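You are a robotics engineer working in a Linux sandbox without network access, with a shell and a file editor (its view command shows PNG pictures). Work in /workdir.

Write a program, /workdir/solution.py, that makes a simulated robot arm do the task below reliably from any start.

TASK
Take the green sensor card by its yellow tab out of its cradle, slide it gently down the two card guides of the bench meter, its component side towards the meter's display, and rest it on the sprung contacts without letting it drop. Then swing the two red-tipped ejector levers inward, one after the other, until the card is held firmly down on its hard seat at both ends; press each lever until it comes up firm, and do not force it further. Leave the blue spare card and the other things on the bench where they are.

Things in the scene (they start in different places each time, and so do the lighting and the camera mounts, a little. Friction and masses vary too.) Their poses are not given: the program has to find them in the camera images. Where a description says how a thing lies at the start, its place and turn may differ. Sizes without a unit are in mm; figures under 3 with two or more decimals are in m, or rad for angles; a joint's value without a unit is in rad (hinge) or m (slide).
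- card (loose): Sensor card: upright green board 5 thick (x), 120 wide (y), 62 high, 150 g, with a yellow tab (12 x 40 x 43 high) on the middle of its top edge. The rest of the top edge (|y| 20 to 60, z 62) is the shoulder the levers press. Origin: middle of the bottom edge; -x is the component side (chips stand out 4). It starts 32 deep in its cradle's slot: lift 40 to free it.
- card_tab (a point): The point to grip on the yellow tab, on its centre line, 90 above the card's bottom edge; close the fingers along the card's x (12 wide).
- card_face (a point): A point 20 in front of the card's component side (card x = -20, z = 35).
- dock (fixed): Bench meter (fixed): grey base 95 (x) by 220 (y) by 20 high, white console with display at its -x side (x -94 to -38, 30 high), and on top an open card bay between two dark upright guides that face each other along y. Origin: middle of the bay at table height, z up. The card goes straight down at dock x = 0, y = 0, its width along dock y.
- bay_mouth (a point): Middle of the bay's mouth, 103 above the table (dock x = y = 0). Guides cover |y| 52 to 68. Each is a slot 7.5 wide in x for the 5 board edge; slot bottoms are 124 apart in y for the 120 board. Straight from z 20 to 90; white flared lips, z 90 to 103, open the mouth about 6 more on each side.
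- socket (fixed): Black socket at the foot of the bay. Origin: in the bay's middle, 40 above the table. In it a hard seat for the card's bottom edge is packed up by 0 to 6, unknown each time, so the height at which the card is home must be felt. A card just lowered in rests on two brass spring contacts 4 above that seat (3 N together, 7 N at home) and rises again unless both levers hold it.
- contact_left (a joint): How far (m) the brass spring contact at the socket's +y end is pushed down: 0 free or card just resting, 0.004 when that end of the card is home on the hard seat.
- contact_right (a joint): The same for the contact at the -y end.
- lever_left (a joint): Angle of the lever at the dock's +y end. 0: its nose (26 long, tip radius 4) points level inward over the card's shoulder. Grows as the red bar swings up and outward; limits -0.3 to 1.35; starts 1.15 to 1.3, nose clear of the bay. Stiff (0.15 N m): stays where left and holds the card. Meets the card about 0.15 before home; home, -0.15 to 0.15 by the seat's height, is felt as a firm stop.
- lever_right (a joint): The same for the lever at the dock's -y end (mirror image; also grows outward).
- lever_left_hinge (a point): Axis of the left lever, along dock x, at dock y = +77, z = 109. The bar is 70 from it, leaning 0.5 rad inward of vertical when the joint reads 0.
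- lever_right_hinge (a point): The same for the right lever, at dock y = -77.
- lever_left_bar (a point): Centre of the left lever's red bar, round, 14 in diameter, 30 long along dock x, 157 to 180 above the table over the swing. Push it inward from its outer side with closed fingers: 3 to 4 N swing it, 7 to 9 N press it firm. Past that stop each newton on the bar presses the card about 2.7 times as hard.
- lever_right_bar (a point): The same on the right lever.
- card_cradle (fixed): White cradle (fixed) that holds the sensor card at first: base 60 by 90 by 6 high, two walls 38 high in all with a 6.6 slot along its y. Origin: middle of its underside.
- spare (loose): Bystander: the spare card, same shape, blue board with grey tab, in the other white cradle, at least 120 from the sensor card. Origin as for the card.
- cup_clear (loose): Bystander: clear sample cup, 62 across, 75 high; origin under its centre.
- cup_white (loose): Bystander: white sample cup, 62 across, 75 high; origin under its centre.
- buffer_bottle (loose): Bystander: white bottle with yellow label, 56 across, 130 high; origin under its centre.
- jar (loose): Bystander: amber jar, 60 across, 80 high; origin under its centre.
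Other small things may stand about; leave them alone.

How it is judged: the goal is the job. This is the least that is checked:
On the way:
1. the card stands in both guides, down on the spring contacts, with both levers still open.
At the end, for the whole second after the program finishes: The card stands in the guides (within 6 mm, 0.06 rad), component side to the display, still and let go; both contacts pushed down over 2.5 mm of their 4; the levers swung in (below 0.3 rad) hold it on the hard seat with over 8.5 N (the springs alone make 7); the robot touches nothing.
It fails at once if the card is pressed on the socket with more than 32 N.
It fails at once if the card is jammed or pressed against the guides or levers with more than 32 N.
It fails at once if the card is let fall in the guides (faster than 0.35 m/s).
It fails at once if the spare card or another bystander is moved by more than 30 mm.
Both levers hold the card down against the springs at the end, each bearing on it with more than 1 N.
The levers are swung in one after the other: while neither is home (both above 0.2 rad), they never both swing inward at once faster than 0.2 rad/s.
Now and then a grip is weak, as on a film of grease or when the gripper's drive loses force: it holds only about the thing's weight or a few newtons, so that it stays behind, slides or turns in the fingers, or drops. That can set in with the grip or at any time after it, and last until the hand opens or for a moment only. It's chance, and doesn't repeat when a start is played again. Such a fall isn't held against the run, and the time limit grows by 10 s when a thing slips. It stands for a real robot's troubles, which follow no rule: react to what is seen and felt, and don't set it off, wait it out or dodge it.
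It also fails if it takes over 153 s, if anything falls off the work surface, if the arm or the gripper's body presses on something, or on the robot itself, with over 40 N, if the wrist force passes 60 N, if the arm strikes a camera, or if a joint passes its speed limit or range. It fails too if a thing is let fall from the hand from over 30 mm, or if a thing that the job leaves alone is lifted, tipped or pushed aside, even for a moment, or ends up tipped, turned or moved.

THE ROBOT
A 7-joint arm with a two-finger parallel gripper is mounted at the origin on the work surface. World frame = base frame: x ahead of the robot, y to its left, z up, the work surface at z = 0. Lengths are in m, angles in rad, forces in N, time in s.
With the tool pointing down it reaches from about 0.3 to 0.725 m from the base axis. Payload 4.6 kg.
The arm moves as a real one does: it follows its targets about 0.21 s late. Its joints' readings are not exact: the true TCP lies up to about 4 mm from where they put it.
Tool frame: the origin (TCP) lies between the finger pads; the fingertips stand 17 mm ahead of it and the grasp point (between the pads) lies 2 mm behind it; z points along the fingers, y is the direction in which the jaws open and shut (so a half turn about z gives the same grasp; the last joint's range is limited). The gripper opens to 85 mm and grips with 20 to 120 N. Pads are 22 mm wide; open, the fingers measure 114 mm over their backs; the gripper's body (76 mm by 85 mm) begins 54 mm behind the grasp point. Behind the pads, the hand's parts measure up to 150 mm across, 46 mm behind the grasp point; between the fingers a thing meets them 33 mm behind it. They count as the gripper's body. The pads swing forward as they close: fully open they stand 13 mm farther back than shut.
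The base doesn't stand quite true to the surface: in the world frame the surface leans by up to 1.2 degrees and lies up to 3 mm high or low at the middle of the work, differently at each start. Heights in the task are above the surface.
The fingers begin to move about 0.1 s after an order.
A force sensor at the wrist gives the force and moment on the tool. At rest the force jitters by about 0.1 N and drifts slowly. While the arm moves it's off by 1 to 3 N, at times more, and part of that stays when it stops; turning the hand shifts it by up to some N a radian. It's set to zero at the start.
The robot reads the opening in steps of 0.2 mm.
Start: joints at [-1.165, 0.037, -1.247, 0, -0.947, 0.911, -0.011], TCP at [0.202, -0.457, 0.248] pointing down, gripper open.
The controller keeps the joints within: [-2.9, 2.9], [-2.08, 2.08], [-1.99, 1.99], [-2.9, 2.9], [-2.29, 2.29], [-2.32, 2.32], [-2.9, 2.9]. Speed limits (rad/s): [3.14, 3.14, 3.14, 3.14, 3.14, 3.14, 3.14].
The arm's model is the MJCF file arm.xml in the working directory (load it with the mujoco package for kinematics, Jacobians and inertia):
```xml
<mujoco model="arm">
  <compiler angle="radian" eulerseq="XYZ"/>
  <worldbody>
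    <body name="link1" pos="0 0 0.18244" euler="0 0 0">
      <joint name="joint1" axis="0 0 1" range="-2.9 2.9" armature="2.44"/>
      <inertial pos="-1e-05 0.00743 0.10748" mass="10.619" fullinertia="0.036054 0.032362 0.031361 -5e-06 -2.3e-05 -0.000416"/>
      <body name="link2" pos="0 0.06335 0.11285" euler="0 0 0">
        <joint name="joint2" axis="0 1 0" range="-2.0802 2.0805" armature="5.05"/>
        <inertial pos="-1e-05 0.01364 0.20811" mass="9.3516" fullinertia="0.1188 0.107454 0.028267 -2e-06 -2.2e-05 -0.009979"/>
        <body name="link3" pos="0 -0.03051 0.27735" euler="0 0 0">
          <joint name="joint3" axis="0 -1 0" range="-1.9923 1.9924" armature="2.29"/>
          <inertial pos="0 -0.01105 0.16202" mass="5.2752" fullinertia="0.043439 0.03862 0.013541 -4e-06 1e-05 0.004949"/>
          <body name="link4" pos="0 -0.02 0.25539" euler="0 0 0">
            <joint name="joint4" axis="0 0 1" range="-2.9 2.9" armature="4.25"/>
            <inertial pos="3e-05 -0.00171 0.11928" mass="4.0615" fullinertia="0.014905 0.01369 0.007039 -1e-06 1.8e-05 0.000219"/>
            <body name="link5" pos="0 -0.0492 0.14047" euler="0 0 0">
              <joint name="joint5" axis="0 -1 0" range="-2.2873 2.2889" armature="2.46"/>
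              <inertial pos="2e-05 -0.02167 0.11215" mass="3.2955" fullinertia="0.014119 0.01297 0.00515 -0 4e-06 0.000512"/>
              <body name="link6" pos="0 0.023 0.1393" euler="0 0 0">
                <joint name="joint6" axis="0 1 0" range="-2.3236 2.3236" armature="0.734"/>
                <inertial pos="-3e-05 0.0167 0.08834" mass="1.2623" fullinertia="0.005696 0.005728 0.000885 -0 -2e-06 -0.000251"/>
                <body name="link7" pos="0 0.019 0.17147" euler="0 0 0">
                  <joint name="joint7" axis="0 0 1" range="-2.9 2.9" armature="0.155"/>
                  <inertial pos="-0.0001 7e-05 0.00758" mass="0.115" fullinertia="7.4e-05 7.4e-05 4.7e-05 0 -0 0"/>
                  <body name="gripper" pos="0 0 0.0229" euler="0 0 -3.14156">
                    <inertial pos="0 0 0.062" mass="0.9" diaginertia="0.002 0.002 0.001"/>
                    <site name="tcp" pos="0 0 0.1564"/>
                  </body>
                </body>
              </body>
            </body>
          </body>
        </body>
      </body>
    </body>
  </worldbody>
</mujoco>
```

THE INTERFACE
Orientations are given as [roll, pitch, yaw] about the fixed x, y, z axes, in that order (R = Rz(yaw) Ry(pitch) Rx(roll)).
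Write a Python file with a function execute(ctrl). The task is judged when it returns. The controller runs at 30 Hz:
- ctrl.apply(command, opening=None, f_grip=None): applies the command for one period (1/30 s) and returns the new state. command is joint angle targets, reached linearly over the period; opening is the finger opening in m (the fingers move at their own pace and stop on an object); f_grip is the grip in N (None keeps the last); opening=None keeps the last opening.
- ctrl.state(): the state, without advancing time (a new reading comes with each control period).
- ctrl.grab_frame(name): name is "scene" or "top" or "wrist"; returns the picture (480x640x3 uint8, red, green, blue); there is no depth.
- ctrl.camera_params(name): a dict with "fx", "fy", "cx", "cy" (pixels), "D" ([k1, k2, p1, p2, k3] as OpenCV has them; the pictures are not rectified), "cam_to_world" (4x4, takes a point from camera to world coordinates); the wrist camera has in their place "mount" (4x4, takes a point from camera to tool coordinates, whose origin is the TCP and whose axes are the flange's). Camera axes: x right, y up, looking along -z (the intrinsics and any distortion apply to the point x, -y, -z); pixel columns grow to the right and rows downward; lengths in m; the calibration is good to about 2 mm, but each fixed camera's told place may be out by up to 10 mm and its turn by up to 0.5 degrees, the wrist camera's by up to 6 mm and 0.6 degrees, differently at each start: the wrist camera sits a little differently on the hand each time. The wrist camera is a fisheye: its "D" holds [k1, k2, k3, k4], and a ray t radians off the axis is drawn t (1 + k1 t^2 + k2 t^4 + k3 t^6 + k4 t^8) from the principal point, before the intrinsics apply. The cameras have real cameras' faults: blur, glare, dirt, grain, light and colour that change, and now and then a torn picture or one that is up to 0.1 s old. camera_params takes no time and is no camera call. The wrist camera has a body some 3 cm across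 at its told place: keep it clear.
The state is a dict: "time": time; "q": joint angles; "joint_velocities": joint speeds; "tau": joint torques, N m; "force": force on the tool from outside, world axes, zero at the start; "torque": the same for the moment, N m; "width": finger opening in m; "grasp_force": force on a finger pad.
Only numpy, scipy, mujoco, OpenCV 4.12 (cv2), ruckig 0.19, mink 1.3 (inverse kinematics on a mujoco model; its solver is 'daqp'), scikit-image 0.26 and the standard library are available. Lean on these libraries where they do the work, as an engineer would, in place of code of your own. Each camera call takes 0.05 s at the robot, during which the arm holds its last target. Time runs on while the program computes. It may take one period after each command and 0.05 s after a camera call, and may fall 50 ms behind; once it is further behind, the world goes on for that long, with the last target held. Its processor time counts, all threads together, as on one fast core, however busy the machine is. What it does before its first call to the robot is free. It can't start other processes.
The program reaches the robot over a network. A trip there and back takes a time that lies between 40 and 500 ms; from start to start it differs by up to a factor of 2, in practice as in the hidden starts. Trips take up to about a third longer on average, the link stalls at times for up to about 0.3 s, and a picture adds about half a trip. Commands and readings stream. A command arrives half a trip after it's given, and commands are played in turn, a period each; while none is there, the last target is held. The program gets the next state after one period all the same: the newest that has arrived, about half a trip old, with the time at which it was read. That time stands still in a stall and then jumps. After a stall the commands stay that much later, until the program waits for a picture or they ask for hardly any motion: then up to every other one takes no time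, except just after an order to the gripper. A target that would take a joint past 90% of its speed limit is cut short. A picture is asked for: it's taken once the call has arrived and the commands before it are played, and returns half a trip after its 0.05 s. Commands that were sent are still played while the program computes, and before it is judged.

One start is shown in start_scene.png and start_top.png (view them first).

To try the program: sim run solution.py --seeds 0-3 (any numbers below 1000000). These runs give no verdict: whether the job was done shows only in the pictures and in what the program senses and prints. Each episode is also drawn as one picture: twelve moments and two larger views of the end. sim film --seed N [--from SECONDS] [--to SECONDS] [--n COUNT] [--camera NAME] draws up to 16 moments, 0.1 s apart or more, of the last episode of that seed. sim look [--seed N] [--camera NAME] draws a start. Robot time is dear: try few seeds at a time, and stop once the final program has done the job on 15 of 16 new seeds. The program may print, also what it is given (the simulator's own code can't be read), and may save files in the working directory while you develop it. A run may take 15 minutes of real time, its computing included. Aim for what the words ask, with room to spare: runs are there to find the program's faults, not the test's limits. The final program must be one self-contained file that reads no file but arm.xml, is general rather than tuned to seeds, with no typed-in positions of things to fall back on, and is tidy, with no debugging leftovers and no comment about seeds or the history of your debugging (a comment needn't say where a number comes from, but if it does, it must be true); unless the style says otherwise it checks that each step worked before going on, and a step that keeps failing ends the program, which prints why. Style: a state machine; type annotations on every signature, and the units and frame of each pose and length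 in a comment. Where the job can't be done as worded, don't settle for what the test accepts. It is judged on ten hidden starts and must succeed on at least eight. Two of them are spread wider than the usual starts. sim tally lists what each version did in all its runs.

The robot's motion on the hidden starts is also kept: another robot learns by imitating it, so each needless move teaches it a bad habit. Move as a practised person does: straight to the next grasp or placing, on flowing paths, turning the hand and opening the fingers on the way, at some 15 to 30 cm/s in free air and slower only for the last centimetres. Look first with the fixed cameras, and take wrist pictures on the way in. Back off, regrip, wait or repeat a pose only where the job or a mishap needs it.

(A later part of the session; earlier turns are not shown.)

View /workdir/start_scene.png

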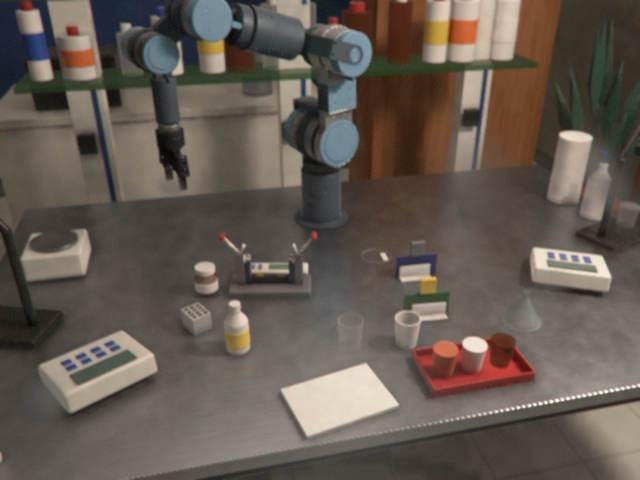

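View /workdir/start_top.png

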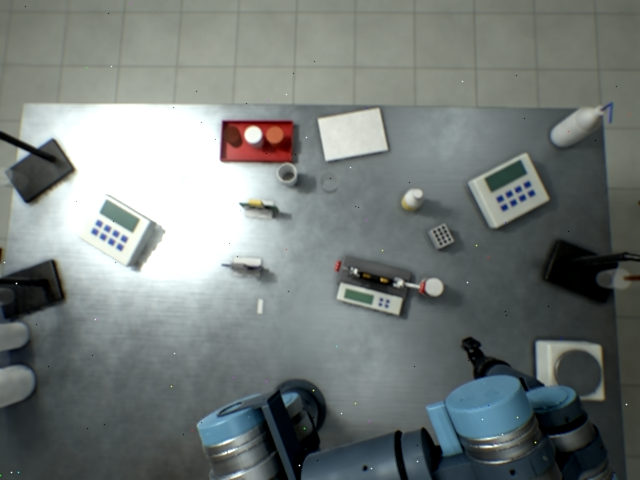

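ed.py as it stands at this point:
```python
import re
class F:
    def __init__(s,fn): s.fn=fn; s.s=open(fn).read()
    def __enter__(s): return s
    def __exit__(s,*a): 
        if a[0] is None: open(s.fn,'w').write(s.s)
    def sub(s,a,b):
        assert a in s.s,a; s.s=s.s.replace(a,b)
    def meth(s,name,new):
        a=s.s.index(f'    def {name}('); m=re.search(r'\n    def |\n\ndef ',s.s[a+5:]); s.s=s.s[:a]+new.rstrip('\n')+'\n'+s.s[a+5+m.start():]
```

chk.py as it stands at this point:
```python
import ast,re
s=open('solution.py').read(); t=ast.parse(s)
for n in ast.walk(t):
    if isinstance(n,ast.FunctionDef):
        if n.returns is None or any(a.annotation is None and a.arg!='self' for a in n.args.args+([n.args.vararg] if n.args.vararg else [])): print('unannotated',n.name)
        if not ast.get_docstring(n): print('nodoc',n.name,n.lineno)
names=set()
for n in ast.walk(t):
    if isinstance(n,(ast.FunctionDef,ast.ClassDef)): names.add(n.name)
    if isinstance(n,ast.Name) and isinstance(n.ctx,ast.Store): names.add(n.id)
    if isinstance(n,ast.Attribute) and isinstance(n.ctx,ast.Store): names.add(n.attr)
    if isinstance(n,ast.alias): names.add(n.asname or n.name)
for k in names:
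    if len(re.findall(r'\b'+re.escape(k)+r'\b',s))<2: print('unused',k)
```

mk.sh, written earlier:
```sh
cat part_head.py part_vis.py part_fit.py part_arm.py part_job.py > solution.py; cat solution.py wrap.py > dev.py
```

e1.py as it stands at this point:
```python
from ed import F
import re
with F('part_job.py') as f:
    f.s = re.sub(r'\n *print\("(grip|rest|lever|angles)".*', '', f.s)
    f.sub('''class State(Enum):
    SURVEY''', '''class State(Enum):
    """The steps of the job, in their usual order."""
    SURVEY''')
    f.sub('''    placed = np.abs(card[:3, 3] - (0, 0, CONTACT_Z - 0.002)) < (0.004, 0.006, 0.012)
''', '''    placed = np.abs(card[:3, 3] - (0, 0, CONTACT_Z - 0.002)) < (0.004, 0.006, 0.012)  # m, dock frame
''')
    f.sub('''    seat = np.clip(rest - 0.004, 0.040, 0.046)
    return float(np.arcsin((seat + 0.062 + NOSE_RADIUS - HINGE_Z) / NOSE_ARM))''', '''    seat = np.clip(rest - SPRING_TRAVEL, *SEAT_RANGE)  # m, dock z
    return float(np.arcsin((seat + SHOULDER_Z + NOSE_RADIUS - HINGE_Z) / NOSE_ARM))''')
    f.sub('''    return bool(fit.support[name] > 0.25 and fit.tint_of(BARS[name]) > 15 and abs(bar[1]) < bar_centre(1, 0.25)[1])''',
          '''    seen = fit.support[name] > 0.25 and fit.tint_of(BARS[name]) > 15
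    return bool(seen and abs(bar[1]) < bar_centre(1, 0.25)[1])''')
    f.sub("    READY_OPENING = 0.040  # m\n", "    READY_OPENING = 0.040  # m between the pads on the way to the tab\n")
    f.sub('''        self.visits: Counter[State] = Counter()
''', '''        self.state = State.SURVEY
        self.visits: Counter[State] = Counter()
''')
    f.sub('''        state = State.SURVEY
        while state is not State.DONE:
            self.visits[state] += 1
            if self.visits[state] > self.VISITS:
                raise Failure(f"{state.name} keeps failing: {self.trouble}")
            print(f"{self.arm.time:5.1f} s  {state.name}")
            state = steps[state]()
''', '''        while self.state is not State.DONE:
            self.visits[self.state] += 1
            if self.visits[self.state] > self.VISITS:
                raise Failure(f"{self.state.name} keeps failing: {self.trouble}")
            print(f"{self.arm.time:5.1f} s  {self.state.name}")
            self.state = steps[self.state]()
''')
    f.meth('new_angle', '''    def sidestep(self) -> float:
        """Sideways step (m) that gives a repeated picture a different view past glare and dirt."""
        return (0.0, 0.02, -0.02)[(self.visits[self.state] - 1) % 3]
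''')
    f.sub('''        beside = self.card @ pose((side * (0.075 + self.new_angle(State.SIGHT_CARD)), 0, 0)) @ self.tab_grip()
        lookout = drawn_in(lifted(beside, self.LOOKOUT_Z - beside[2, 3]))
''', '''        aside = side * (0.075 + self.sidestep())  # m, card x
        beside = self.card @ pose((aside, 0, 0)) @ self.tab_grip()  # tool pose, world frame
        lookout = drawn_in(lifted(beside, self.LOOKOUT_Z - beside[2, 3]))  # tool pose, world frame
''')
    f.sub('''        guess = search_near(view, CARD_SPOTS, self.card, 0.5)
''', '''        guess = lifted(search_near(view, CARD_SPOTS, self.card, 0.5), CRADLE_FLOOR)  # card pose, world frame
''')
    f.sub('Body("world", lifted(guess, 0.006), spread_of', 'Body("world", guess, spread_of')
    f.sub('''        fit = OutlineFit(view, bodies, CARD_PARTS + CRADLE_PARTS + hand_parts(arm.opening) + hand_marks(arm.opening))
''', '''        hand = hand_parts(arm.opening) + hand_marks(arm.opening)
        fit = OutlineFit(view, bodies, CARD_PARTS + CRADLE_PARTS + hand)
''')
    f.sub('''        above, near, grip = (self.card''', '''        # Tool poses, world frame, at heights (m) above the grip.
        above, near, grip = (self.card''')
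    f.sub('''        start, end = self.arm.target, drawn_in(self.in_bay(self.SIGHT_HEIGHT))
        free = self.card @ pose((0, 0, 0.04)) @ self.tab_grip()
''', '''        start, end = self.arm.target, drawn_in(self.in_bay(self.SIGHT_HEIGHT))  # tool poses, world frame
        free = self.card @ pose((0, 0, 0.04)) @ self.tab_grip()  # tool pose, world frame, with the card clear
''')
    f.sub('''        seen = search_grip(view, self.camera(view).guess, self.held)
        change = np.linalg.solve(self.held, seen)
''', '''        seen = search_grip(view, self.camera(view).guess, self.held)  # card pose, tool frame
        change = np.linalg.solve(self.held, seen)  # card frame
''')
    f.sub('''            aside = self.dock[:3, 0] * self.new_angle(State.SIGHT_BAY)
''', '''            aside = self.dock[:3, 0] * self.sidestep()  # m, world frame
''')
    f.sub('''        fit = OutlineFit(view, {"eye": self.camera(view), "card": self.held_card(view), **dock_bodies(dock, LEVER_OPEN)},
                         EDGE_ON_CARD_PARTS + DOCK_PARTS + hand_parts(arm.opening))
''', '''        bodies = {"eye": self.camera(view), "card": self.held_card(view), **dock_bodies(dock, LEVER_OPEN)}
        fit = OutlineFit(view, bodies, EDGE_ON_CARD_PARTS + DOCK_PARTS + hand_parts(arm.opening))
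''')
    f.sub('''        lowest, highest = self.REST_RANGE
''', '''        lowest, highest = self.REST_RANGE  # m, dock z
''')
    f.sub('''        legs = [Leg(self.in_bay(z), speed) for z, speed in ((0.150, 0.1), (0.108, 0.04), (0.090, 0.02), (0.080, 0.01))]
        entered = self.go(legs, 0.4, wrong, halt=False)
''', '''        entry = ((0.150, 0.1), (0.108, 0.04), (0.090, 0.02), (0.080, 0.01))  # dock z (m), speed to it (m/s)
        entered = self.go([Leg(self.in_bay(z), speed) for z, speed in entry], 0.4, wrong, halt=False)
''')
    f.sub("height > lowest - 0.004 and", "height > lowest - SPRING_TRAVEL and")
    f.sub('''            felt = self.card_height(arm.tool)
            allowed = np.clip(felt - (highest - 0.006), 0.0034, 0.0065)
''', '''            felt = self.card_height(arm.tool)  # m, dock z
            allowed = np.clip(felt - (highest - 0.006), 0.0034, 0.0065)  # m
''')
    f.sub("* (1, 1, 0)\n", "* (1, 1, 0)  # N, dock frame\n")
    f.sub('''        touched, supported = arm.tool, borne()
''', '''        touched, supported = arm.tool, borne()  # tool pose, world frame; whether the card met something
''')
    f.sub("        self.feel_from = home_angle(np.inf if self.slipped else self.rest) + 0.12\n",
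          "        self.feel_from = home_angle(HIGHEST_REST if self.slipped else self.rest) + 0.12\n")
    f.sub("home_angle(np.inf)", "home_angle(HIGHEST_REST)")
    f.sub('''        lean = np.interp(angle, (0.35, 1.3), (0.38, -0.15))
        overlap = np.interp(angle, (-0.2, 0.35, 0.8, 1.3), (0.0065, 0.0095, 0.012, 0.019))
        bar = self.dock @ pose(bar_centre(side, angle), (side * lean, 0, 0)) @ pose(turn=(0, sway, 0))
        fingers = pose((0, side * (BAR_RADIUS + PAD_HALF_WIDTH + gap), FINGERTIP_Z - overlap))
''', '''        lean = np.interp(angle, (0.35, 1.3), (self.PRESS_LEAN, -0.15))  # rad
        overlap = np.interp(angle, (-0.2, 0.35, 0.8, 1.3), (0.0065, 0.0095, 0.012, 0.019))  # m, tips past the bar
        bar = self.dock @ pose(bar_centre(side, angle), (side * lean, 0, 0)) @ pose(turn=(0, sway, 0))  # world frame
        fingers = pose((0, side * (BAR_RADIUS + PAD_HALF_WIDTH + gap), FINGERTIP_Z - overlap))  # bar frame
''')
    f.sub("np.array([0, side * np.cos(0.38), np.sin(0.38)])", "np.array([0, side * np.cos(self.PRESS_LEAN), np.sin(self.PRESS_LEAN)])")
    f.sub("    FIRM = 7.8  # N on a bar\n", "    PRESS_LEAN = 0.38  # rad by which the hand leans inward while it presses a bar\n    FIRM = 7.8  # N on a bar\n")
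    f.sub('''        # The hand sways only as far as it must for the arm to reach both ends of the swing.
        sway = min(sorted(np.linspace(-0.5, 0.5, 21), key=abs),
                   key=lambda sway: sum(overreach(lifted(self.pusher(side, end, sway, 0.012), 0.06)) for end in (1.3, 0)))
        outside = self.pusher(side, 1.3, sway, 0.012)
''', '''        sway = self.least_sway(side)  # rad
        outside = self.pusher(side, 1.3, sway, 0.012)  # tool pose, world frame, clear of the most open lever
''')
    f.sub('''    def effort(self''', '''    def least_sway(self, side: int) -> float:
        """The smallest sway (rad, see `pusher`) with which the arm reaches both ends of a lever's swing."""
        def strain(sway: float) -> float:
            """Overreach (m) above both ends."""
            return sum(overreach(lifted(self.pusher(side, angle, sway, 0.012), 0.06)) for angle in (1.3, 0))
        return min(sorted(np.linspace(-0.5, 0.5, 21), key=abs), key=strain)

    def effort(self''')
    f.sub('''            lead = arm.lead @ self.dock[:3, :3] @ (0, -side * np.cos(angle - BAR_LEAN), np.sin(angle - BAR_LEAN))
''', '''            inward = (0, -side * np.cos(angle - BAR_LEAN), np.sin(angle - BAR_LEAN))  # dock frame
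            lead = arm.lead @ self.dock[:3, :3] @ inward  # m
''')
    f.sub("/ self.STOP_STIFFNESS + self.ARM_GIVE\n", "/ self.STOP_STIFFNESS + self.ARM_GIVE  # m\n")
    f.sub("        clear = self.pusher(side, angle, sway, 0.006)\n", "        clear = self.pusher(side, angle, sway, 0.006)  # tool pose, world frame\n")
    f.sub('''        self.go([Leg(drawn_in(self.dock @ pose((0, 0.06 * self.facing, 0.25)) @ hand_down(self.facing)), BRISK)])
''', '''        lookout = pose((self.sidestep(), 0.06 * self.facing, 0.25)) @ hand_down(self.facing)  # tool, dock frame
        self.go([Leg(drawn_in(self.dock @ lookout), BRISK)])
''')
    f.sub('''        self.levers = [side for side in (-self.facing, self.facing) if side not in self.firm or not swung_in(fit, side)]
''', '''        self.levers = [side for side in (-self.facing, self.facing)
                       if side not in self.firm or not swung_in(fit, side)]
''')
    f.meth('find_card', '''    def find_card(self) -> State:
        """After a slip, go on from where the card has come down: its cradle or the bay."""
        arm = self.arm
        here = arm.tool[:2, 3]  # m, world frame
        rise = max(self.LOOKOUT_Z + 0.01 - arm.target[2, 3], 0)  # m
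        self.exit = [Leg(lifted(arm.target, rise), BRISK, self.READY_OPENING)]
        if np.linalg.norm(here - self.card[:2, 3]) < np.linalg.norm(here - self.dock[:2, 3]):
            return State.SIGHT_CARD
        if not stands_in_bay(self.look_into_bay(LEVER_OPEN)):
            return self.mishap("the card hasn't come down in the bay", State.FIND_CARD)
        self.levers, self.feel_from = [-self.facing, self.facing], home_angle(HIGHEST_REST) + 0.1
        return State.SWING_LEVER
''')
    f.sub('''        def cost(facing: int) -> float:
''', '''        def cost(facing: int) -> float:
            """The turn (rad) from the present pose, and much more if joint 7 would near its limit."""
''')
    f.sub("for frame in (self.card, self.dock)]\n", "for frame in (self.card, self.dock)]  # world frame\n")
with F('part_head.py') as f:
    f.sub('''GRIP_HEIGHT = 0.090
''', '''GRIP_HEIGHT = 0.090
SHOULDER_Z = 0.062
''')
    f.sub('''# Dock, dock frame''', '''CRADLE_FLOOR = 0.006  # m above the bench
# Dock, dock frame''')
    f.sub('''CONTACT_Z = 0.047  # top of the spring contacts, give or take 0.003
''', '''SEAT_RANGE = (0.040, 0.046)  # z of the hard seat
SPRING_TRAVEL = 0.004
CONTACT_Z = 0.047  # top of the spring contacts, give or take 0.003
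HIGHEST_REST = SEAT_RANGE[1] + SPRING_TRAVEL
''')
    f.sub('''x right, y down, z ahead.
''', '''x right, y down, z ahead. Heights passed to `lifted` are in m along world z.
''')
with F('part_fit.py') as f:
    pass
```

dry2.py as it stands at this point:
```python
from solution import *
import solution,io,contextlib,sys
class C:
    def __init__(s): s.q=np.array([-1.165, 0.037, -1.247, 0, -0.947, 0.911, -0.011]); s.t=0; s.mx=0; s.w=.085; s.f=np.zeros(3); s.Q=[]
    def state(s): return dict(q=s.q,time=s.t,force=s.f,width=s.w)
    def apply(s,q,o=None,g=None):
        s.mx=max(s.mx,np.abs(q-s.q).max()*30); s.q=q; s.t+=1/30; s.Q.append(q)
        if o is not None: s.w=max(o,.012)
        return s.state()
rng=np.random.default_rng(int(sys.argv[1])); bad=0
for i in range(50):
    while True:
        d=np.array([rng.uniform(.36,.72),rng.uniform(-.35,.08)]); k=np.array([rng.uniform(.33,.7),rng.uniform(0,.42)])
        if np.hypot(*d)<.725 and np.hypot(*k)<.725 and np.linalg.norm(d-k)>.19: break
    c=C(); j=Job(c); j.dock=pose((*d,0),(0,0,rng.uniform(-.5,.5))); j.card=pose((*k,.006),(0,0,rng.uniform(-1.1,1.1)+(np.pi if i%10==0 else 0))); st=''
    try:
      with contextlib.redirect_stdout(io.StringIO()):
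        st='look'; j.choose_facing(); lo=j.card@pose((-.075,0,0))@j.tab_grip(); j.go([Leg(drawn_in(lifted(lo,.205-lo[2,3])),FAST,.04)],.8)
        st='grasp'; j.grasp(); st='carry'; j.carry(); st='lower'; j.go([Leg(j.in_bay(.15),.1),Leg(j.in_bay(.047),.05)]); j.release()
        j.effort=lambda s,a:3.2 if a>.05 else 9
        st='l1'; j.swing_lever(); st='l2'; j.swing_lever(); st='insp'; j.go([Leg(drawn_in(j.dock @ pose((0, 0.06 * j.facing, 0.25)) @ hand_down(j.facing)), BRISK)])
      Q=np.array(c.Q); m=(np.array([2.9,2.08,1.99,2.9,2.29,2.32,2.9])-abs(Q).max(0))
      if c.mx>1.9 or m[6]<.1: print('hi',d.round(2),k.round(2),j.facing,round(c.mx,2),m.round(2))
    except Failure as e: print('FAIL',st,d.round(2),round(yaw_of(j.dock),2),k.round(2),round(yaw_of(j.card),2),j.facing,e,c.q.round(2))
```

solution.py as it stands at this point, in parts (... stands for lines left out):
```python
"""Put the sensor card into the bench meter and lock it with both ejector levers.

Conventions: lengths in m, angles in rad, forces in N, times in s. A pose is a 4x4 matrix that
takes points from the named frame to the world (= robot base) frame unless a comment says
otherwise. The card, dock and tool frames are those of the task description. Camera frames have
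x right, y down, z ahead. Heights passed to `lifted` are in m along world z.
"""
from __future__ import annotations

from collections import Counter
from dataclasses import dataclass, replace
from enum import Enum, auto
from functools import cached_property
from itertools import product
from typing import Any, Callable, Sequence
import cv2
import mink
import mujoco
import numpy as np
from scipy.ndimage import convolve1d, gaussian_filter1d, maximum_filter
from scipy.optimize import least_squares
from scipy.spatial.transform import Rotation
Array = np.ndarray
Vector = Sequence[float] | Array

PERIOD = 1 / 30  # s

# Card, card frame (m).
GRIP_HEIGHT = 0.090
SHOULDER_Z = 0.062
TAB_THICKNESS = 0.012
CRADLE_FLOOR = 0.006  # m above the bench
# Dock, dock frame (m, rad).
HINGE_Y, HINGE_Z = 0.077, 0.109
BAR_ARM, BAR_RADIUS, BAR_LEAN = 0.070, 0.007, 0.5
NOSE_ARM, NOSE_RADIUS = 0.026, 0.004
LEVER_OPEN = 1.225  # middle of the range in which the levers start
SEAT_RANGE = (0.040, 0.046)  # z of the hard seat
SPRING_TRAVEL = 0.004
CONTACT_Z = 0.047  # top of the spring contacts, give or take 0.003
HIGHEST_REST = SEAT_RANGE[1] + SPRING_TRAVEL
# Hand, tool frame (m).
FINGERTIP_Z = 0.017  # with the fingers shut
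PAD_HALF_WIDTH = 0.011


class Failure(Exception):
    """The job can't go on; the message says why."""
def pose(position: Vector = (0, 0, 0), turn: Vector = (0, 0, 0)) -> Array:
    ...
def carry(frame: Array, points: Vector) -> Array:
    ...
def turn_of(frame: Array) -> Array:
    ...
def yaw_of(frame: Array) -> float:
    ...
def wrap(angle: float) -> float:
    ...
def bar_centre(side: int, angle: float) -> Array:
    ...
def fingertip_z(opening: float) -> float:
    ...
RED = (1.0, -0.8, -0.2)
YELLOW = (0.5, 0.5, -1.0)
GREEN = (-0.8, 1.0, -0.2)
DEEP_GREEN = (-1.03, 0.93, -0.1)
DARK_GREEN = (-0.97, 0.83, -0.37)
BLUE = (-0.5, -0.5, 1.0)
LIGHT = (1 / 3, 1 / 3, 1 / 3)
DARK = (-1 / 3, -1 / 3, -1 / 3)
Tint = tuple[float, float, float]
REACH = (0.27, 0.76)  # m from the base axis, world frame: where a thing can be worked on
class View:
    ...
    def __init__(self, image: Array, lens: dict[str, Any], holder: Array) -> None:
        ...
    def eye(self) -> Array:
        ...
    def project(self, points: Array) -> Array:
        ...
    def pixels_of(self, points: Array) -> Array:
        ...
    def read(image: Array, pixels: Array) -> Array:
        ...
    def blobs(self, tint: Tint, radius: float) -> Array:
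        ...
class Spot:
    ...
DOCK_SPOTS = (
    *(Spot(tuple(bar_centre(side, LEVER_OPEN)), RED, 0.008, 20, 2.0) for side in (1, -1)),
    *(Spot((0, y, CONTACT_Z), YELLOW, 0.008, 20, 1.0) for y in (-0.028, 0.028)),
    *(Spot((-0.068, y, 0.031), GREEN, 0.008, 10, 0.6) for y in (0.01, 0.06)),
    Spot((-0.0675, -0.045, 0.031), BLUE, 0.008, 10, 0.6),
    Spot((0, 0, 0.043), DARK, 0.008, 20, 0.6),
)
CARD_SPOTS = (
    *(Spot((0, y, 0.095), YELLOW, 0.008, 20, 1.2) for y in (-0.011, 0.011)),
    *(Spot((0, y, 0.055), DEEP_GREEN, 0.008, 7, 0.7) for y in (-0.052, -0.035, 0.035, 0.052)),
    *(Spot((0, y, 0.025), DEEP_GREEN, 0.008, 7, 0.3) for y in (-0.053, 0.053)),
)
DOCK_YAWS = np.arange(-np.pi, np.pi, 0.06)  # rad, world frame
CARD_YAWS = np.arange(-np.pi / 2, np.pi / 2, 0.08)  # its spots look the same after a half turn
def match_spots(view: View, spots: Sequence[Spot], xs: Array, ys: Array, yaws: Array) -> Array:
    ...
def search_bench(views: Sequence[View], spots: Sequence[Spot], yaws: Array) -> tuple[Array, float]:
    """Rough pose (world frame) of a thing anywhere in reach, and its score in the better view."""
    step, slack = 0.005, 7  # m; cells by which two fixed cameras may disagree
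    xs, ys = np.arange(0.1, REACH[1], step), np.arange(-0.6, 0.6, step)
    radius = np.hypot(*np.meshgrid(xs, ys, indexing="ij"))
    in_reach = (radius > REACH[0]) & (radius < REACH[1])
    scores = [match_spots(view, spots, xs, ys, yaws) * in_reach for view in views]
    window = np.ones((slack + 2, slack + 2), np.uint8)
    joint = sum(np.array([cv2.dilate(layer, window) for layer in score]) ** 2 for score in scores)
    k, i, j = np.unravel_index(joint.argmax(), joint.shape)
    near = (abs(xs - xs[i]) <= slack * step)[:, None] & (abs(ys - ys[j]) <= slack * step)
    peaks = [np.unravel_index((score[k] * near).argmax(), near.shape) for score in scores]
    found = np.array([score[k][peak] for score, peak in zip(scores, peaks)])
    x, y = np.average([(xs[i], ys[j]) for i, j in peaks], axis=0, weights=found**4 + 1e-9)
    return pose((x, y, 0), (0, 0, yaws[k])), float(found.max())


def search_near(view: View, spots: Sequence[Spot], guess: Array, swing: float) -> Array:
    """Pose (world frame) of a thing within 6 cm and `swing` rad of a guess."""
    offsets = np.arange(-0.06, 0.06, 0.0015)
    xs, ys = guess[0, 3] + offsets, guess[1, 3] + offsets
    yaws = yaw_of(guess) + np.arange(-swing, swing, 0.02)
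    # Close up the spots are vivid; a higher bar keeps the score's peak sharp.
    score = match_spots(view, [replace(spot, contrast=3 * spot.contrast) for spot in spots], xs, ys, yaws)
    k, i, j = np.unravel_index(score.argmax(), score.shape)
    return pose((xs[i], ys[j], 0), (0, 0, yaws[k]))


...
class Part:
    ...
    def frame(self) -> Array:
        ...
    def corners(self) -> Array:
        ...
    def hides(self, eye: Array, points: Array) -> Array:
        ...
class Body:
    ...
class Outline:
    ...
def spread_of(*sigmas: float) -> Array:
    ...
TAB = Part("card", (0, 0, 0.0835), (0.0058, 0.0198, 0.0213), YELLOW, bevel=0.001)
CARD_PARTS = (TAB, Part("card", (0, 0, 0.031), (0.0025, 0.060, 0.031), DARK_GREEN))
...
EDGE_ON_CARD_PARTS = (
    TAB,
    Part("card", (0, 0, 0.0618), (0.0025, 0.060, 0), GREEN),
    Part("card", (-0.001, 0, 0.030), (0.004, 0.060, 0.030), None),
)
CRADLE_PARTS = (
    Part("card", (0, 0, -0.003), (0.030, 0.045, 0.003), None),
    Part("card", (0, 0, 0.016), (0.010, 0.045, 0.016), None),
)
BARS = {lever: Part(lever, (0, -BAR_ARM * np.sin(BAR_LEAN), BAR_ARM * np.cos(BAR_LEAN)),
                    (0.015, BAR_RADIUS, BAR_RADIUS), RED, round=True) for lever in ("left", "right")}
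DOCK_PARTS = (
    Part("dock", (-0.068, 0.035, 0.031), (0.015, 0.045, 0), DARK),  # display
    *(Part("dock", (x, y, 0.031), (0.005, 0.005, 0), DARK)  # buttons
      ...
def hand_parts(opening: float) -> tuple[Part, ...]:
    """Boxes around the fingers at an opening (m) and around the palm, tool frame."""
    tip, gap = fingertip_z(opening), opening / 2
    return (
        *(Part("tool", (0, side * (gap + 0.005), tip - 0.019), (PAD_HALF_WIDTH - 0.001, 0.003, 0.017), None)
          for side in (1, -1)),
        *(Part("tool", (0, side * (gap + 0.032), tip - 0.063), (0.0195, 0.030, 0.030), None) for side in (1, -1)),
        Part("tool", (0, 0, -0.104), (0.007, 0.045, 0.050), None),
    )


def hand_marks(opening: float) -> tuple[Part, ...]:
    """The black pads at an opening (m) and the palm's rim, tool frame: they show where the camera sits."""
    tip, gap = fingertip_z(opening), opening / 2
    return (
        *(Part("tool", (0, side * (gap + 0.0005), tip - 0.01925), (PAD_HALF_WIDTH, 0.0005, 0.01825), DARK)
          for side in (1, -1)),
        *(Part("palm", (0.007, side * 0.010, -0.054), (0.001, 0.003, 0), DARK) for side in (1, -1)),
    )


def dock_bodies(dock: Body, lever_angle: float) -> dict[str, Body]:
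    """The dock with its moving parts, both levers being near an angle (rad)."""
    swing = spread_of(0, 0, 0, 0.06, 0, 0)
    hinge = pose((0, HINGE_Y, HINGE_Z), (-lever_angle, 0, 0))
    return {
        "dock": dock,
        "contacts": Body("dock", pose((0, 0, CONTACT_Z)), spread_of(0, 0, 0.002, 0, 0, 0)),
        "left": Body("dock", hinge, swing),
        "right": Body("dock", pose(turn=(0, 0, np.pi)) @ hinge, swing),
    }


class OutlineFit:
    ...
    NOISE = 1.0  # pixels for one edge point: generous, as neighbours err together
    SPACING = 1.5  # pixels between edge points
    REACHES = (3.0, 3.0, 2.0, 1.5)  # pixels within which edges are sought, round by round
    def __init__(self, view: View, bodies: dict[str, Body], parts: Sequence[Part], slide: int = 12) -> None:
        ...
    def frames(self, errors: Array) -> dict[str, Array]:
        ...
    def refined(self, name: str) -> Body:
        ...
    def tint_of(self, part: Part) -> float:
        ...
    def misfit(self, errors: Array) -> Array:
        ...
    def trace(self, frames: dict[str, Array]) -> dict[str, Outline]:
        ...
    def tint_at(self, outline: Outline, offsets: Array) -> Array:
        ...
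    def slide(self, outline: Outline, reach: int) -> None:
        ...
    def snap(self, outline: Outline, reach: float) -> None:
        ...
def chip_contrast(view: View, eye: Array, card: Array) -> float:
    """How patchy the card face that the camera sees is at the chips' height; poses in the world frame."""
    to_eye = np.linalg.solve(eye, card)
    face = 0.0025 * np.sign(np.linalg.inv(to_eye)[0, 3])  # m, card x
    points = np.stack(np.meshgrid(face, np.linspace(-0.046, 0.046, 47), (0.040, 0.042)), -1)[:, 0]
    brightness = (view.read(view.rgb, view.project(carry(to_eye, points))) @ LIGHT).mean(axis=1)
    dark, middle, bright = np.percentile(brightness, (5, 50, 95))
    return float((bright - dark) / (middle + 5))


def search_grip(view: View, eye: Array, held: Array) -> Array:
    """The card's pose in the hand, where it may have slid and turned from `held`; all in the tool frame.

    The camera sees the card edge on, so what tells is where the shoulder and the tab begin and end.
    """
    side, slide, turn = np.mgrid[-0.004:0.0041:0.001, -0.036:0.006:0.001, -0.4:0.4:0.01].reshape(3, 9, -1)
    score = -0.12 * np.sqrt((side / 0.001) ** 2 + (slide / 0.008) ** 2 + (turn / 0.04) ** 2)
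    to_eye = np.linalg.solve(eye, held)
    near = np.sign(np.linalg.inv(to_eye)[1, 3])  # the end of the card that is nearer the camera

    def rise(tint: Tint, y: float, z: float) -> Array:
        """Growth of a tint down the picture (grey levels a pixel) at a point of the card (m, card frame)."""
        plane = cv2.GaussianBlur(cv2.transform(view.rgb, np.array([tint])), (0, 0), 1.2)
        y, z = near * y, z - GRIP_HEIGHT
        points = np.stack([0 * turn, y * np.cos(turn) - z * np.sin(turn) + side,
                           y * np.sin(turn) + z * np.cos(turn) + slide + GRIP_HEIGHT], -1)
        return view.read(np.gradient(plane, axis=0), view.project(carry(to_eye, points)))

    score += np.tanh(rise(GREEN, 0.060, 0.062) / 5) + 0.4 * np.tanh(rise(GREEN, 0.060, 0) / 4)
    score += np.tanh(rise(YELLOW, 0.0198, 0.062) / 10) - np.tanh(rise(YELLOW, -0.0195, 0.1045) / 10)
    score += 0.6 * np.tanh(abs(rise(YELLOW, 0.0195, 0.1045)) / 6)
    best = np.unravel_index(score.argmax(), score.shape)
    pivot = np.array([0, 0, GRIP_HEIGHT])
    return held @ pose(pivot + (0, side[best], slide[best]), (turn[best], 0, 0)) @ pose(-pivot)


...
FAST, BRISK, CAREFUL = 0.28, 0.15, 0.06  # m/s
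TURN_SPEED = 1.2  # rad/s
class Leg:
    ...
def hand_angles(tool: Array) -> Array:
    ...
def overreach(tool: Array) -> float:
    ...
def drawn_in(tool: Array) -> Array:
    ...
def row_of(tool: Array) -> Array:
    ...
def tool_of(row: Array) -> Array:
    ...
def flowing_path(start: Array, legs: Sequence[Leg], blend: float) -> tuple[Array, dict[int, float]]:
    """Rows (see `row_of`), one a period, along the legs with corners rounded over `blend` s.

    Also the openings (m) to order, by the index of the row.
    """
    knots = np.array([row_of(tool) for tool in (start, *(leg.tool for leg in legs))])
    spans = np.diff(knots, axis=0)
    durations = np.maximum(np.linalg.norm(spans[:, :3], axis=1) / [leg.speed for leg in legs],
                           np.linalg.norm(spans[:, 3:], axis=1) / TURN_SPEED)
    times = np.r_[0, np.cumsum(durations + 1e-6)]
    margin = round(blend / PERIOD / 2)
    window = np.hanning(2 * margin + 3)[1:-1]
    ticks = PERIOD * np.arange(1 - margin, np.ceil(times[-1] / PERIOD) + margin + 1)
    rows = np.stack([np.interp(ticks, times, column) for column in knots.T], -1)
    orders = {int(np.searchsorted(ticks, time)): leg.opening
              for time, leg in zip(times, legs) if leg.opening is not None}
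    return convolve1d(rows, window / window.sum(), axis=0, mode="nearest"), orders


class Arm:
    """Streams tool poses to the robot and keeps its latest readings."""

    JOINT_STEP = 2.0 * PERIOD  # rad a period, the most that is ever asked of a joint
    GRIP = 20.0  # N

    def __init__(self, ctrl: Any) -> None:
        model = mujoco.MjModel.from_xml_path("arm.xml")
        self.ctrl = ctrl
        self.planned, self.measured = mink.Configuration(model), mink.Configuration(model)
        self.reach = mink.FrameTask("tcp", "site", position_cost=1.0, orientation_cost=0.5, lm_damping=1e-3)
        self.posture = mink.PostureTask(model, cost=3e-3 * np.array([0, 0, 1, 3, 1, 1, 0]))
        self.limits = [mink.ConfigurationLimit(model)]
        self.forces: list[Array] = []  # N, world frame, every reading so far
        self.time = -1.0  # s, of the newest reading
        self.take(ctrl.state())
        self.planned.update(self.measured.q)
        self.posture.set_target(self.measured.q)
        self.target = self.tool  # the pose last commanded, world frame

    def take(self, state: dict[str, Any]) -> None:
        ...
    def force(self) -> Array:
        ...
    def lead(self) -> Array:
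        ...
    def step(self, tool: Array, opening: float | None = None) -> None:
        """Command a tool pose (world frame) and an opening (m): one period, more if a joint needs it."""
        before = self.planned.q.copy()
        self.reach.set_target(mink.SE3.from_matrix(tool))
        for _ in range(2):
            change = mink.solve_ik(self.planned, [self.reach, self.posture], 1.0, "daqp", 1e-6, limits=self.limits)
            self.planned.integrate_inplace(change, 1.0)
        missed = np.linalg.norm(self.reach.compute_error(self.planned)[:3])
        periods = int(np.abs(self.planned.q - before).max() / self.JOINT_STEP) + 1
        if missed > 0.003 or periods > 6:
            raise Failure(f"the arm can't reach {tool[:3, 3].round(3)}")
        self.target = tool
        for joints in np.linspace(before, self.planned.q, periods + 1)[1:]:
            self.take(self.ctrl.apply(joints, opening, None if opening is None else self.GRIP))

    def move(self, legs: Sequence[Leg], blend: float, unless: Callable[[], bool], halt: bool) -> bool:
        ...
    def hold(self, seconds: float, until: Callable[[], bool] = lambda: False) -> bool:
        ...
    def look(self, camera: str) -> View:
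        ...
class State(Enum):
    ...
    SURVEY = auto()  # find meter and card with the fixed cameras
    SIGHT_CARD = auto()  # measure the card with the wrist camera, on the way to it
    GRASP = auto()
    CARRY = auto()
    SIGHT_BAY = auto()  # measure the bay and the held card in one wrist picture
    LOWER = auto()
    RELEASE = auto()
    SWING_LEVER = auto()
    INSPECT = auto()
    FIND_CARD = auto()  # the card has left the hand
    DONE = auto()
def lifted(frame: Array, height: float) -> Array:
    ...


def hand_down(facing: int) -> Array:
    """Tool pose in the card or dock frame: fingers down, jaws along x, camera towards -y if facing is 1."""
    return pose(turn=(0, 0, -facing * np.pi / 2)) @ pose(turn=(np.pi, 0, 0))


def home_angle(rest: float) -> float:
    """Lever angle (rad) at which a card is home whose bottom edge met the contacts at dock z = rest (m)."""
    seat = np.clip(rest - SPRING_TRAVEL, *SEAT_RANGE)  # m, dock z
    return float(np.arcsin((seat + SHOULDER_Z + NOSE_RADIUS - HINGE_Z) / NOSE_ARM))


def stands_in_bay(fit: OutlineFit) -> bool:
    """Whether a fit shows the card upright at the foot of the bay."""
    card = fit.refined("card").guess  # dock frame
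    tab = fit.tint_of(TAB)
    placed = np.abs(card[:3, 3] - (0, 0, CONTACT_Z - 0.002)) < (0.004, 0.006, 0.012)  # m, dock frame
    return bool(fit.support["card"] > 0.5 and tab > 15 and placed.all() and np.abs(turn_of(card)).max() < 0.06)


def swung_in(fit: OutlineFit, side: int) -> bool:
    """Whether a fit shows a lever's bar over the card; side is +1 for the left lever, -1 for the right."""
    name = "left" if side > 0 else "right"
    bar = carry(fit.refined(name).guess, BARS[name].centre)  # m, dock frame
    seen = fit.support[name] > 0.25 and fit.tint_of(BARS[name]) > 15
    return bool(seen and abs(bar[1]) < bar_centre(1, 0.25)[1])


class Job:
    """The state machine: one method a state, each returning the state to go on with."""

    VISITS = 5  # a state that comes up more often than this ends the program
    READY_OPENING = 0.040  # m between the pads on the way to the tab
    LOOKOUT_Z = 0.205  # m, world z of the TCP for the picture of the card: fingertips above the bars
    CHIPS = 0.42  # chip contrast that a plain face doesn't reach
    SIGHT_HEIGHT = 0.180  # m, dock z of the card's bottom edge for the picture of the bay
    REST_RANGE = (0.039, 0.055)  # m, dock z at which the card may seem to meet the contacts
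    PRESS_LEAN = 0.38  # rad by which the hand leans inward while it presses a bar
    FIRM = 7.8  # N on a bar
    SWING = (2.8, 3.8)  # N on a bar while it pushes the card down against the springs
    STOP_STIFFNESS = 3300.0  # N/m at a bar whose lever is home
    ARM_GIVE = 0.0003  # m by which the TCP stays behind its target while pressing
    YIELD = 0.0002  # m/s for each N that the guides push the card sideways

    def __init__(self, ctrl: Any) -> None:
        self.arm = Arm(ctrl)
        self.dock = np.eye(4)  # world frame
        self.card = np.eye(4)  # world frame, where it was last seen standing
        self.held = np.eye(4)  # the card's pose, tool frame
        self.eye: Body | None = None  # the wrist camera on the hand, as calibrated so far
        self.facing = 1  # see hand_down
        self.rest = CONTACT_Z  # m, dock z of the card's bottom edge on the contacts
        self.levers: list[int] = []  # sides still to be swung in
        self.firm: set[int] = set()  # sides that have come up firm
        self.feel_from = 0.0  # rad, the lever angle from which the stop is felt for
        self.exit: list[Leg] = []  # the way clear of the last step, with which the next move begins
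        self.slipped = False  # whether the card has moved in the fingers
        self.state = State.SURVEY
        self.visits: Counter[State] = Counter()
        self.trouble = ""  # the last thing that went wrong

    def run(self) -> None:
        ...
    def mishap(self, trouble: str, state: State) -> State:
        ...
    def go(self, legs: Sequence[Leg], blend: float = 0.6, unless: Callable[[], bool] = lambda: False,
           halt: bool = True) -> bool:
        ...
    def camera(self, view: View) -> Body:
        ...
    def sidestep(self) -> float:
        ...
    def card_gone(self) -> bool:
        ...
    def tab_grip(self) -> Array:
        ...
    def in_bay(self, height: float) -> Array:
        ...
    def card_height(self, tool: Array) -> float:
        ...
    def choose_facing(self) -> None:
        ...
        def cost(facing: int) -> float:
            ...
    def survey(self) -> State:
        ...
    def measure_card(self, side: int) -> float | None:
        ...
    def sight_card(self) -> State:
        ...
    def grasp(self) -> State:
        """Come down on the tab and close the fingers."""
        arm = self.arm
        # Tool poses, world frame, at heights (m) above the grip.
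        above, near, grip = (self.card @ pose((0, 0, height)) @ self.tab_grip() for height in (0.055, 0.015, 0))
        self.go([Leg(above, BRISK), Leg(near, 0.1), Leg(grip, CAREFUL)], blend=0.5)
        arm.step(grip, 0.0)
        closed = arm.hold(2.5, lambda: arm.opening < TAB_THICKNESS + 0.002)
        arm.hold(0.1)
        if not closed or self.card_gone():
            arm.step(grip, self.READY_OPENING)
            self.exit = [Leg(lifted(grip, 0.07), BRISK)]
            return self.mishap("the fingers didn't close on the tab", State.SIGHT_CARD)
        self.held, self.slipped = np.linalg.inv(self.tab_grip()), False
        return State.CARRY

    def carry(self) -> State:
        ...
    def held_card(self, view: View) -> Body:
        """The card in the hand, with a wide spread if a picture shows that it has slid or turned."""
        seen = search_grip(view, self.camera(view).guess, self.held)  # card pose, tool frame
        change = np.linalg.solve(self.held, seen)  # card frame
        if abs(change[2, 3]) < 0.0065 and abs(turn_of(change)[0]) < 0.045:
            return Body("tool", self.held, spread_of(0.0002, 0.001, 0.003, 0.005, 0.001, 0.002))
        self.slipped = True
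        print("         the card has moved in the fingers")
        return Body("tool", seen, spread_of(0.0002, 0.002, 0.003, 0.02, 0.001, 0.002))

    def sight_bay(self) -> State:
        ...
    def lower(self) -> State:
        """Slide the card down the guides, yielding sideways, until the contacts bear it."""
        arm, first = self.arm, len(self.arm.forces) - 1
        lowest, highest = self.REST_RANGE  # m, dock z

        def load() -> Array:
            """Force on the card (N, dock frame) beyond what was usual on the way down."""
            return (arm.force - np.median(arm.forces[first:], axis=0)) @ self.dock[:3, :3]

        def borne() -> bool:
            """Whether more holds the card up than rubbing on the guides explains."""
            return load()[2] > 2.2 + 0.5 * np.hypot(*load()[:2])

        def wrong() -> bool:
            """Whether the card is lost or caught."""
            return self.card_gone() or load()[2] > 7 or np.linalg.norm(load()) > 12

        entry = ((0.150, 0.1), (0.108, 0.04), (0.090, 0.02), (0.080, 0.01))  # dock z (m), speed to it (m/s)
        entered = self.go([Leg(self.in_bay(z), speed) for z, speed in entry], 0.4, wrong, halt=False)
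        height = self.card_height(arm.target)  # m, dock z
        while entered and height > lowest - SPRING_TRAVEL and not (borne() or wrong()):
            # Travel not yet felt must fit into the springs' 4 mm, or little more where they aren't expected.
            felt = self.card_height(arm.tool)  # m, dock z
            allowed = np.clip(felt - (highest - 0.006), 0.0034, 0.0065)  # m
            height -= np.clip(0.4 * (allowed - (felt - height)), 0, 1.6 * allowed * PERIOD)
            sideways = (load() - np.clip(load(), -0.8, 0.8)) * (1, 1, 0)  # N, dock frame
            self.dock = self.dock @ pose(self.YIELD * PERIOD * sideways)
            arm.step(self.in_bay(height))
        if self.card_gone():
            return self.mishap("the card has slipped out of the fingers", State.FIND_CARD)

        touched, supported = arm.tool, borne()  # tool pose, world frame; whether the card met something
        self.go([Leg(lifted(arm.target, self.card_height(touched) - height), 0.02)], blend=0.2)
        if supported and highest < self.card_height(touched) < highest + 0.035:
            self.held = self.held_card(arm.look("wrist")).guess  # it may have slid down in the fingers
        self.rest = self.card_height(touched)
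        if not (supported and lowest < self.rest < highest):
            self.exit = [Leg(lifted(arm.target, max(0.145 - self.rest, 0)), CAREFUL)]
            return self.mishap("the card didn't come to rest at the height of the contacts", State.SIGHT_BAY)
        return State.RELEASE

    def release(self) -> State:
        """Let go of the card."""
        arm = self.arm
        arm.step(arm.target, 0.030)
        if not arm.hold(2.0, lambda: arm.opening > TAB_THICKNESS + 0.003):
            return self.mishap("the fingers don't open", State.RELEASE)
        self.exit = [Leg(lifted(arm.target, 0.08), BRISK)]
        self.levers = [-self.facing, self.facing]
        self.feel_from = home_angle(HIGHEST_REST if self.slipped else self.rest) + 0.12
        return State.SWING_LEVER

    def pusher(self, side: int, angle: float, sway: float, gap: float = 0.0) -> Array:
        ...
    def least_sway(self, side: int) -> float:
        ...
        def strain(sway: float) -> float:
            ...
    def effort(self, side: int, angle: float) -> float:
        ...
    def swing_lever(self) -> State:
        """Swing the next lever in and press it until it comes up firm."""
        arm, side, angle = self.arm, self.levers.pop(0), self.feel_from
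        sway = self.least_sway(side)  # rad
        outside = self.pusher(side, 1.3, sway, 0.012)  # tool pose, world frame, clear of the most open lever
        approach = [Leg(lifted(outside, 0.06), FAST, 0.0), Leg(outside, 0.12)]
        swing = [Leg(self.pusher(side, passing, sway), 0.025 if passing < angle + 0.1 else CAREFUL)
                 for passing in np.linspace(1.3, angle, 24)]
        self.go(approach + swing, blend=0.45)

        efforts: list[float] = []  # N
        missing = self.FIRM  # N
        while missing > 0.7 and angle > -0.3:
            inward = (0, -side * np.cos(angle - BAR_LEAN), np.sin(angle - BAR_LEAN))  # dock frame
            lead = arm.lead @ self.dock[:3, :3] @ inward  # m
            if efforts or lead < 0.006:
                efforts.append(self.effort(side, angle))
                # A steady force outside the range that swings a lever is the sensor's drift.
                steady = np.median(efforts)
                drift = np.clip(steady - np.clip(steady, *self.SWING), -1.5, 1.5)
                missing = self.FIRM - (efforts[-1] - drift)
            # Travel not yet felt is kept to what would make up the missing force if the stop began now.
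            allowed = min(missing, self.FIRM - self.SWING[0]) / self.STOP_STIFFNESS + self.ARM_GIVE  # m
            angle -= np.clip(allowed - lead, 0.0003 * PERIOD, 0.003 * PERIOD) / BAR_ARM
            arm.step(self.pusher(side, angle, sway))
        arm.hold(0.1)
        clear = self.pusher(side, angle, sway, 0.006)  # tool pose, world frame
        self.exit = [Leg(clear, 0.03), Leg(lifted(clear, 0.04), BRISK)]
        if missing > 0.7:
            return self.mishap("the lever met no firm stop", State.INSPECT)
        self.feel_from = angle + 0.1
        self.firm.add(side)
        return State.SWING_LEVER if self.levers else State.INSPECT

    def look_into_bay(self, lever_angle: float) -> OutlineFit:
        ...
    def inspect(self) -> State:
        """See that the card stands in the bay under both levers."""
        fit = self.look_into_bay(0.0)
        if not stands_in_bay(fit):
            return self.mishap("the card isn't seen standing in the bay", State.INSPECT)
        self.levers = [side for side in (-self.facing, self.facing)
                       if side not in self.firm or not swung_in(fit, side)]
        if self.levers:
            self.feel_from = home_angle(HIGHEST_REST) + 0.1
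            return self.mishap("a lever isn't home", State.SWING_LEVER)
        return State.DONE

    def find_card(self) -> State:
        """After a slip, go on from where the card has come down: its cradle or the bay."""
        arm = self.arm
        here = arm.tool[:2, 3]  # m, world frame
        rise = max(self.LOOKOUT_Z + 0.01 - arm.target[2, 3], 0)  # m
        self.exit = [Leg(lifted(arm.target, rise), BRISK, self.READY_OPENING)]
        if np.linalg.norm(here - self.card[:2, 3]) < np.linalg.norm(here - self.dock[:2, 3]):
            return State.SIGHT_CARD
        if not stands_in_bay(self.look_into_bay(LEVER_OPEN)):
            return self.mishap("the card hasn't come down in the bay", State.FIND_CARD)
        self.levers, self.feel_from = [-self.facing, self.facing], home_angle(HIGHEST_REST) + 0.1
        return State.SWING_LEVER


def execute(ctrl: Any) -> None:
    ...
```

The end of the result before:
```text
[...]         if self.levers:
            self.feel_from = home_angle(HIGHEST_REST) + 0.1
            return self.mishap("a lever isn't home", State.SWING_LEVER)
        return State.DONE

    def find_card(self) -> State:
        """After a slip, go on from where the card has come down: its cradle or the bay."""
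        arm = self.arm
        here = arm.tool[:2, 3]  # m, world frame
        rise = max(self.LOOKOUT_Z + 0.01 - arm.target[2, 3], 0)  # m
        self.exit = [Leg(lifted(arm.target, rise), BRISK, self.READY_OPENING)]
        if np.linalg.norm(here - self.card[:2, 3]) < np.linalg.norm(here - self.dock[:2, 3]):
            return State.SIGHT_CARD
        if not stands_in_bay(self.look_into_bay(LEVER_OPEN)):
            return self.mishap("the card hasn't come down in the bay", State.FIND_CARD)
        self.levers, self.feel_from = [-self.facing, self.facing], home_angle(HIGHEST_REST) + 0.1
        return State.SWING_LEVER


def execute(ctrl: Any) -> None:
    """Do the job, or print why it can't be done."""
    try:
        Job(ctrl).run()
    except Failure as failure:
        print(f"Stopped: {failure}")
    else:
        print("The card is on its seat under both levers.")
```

```bash
cd /workdir && cat > e2.py <<'EOF'
from ed import F
import re
with F('part_job.py') as f:
    a=f.s.index('def home_angle('); b=f.s.index('def stands_in_bay(')
    f.s=f.s[:a]+f.s[b:]
    f.sub("    FIRM = 7.8", "    FEEL_FROM = 0.2  # rad, a little above the highest angle at which a lever can be home\n    FIRM = 7.8")
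    f.sub("        self.rest = CONTACT_Z  # m, dock z of the card's bottom edge on the contacts\n", "")
    f.sub("        self.slipped = False  # whether the card has moved in the fingers\n", "")
    f.sub("self.feel_from = 0.0  #", "self.feel_from = self.FEEL_FROM  #")
    f.sub("self.held, self.slipped = np.linalg.inv(self.tab_grip()), False", "self.held = np.linalg.inv(self.tab_grip())")
    f.sub("        self.slipped = True\n", "")
    f.sub("        self.rest = self.card_height(touched)\n", "        rest = self.card_height(touched)  # m, dock z\n")
    f.sub("self.rest", "rest")
    f.sub("        self.feel_from = home_angle(HIGHEST_REST if self.slipped else rest) + 0.12\n", "")
    f.sub("self.feel_from = home_angle(HIGHEST_REST) + 0.1\n            return", "self.feel_from = self.FEEL_FROM\n            return")
    f.sub("self.levers, self.feel_from = [-self.facing, self.facing], home_angle(HIGHEST_REST) + 0.1", "self.levers = [-self.facing, self.facing]")
    f.sub('''        self.feel_from = angle + 0.1
''', '''        print(f"         the lever is firm at {angle:.2f} rad under {self.effort(side, angle):.1f} N")
        self.feel_from = angle + 0.1  # both levers are home at about the same angle
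''')
    f.sub('''    def __init__(self, ctrl: Any) -> None:
        self.arm = Arm(ctrl)
        self.dock = np.eye(4)  # world frame
        self.card = np.eye(4)  # world frame, where it was last seen standing
''', '''    def __init__(self, ctrl: Any) -> None:
        """The poses stay empty until they have been measured."""
        self.arm = Arm(ctrl)
        self.dock = np.eye(4)  # the meter's pose, world frame
        self.card = np.eye(4)  # the card's pose, world frame, where it was last seen standing
''')
    f.sub('''        """The poses stay empty until they have been measured."""
''', '''        """The poses are blanks until they have been measured."""
''')
    f.sub("        arm.step(arm.target, 0.030)\n", "        arm.step(arm.target, self.RELEASE_OPENING)\n")
    f.sub("    LOOKOUT_Z =", "    RELEASE_OPENING = 0.030  # m between the pads on the way up from it\n    LOOKOUT_Z =")
with F('part_head.py') as f:
    f.sub("SHOULDER_Z = 0.062\n", "")
    f.sub("SEAT_RANGE = (0.040, 0.046)  # z of the hard seat\n", "")
    f.sub("HIGHEST_REST = SEAT_RANGE[1] + SPRING_TRAVEL\n", "")
    f.sub(" Heights passed to `lifted` are in m along world z.", "")
    f.sub("CRADLE_FLOOR = 0.006  # m above the bench\n", "CRADLE_FLOOR = 0.006  # the card's height above the bench while it stands in its cradle\n")
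with F('part_arm.py') as f:
    f.sub('''    def __init__(self, ctrl: Any) -> None:
''', '''    def __init__(self, ctrl: Any) -> None:
        """Set up the inverse kinematics, which keep the arm's posture near the one it starts in."""
''')
    f.sub('''    knots = np.array([row_of(tool) for tool in (start, *(leg.tool for leg in legs))])''', '''    knots = np.array([row_of(tool) for tool in (start, *(leg.tool for leg in legs))])''')
    f.sub('''    """Rows (see `row_of`), one a period, along the legs with corners rounded over `blend` s.

    Also the openings (m) to order, by the index of the row.''', '''    """Rows (see `row_of`), one a period, from a tool pose (world frame) along the legs.

    Corners are rounded over `blend` s. Also gives the openings (m) to order, by the index of the row.''')
    f.sub("        missed = np.linalg.norm(self.reach.compute_error(self.planned)[:3])\n", "        missed = np.linalg.norm(self.reach.compute_error(self.planned)[:3])  # m\n")
with F('part_fit.py') as f:
    f.sub('''        to_eye = np.linalg.solve(eye, card)''' if False else '''    side, slide, turn = np.mgrid''', '''    # Candidates: shifts (m) along the card's y and z, and turns (rad) about its x at the grip point.
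    side, slide, turn = np.mgrid''')
    f.sub("    pivot = np.array([0, 0, GRIP_HEIGHT])\n", "    pivot = np.array([0, 0, GRIP_HEIGHT])  # m, card frame\n")
    f.sub("    hinge = pose((0, HINGE_Y, HINGE_Z), (-lever_angle, 0, 0))\n", "    hinge = pose((0, HINGE_Y, HINGE_Z), (-lever_angle, 0, 0))  # the left lever's pose, dock frame\n")
    f.sub("tip, gap = fingertip_z(opening), opening / 2\n", "tip, gap = fingertip_z(opening), opening / 2  # m, tool z and y\n")
    f.sub("(0.040, 0.042)), -1)[:, 0]\n", "(0.040, 0.042)), -1)[:, 0]  # m, card frame\n")
with F('part_vis.py') as f:
    f.sub("    offsets = np.arange(-0.06, 0.06, 0.0015)\n", "    offsets = np.arange(-0.06, 0.06, 0.0015)  # m\n")
    f.sub("np.arange(-0.6, 0.6, step)\n", "np.arange(-0.6, 0.6, step)  # m, world frame\n")
EOF
python e2.py && sh mk.sh && awk 'length>120{print FILENAME": "FNR": "length}' solution.py; python chk.py; grep -n "rest\b\|slipped\|feel_from" solution.py; python -c "import solution"
```

```text
unused annotations
unused execute
577:    return convolve1d(rows, window / window.sum(), axis=0, mode="nearest"), orders
738:        self.feel_from = self.FEEL_FROM  # rad, the lever angle from which the stop is felt for
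871:            return self.mishap("the card has slipped out of the fingers", State.FIND_CARD)
933:            return self.mishap("the card has slipped out of the fingers", State.FIND_CARD)
939:        rest = self.card_height(touched)  # m, dock z
940:        if not (supported and lowest < rest < highest):
941:            self.exit = [Leg(lifted(arm.target, max(0.145 - rest, 0)), CAREFUL)]
942:            return self.mishap("the card didn't come to rest at the height of the contacts", State.SIGHT_BAY)
983:        arm, side, angle = self.arm, self.levers.pop(0), self.feel_from
1012:        self.feel_from = angle + 0.1  # both levers are home at about the same angle
1034:            self.feel_from = self.FEEL_FROM
```

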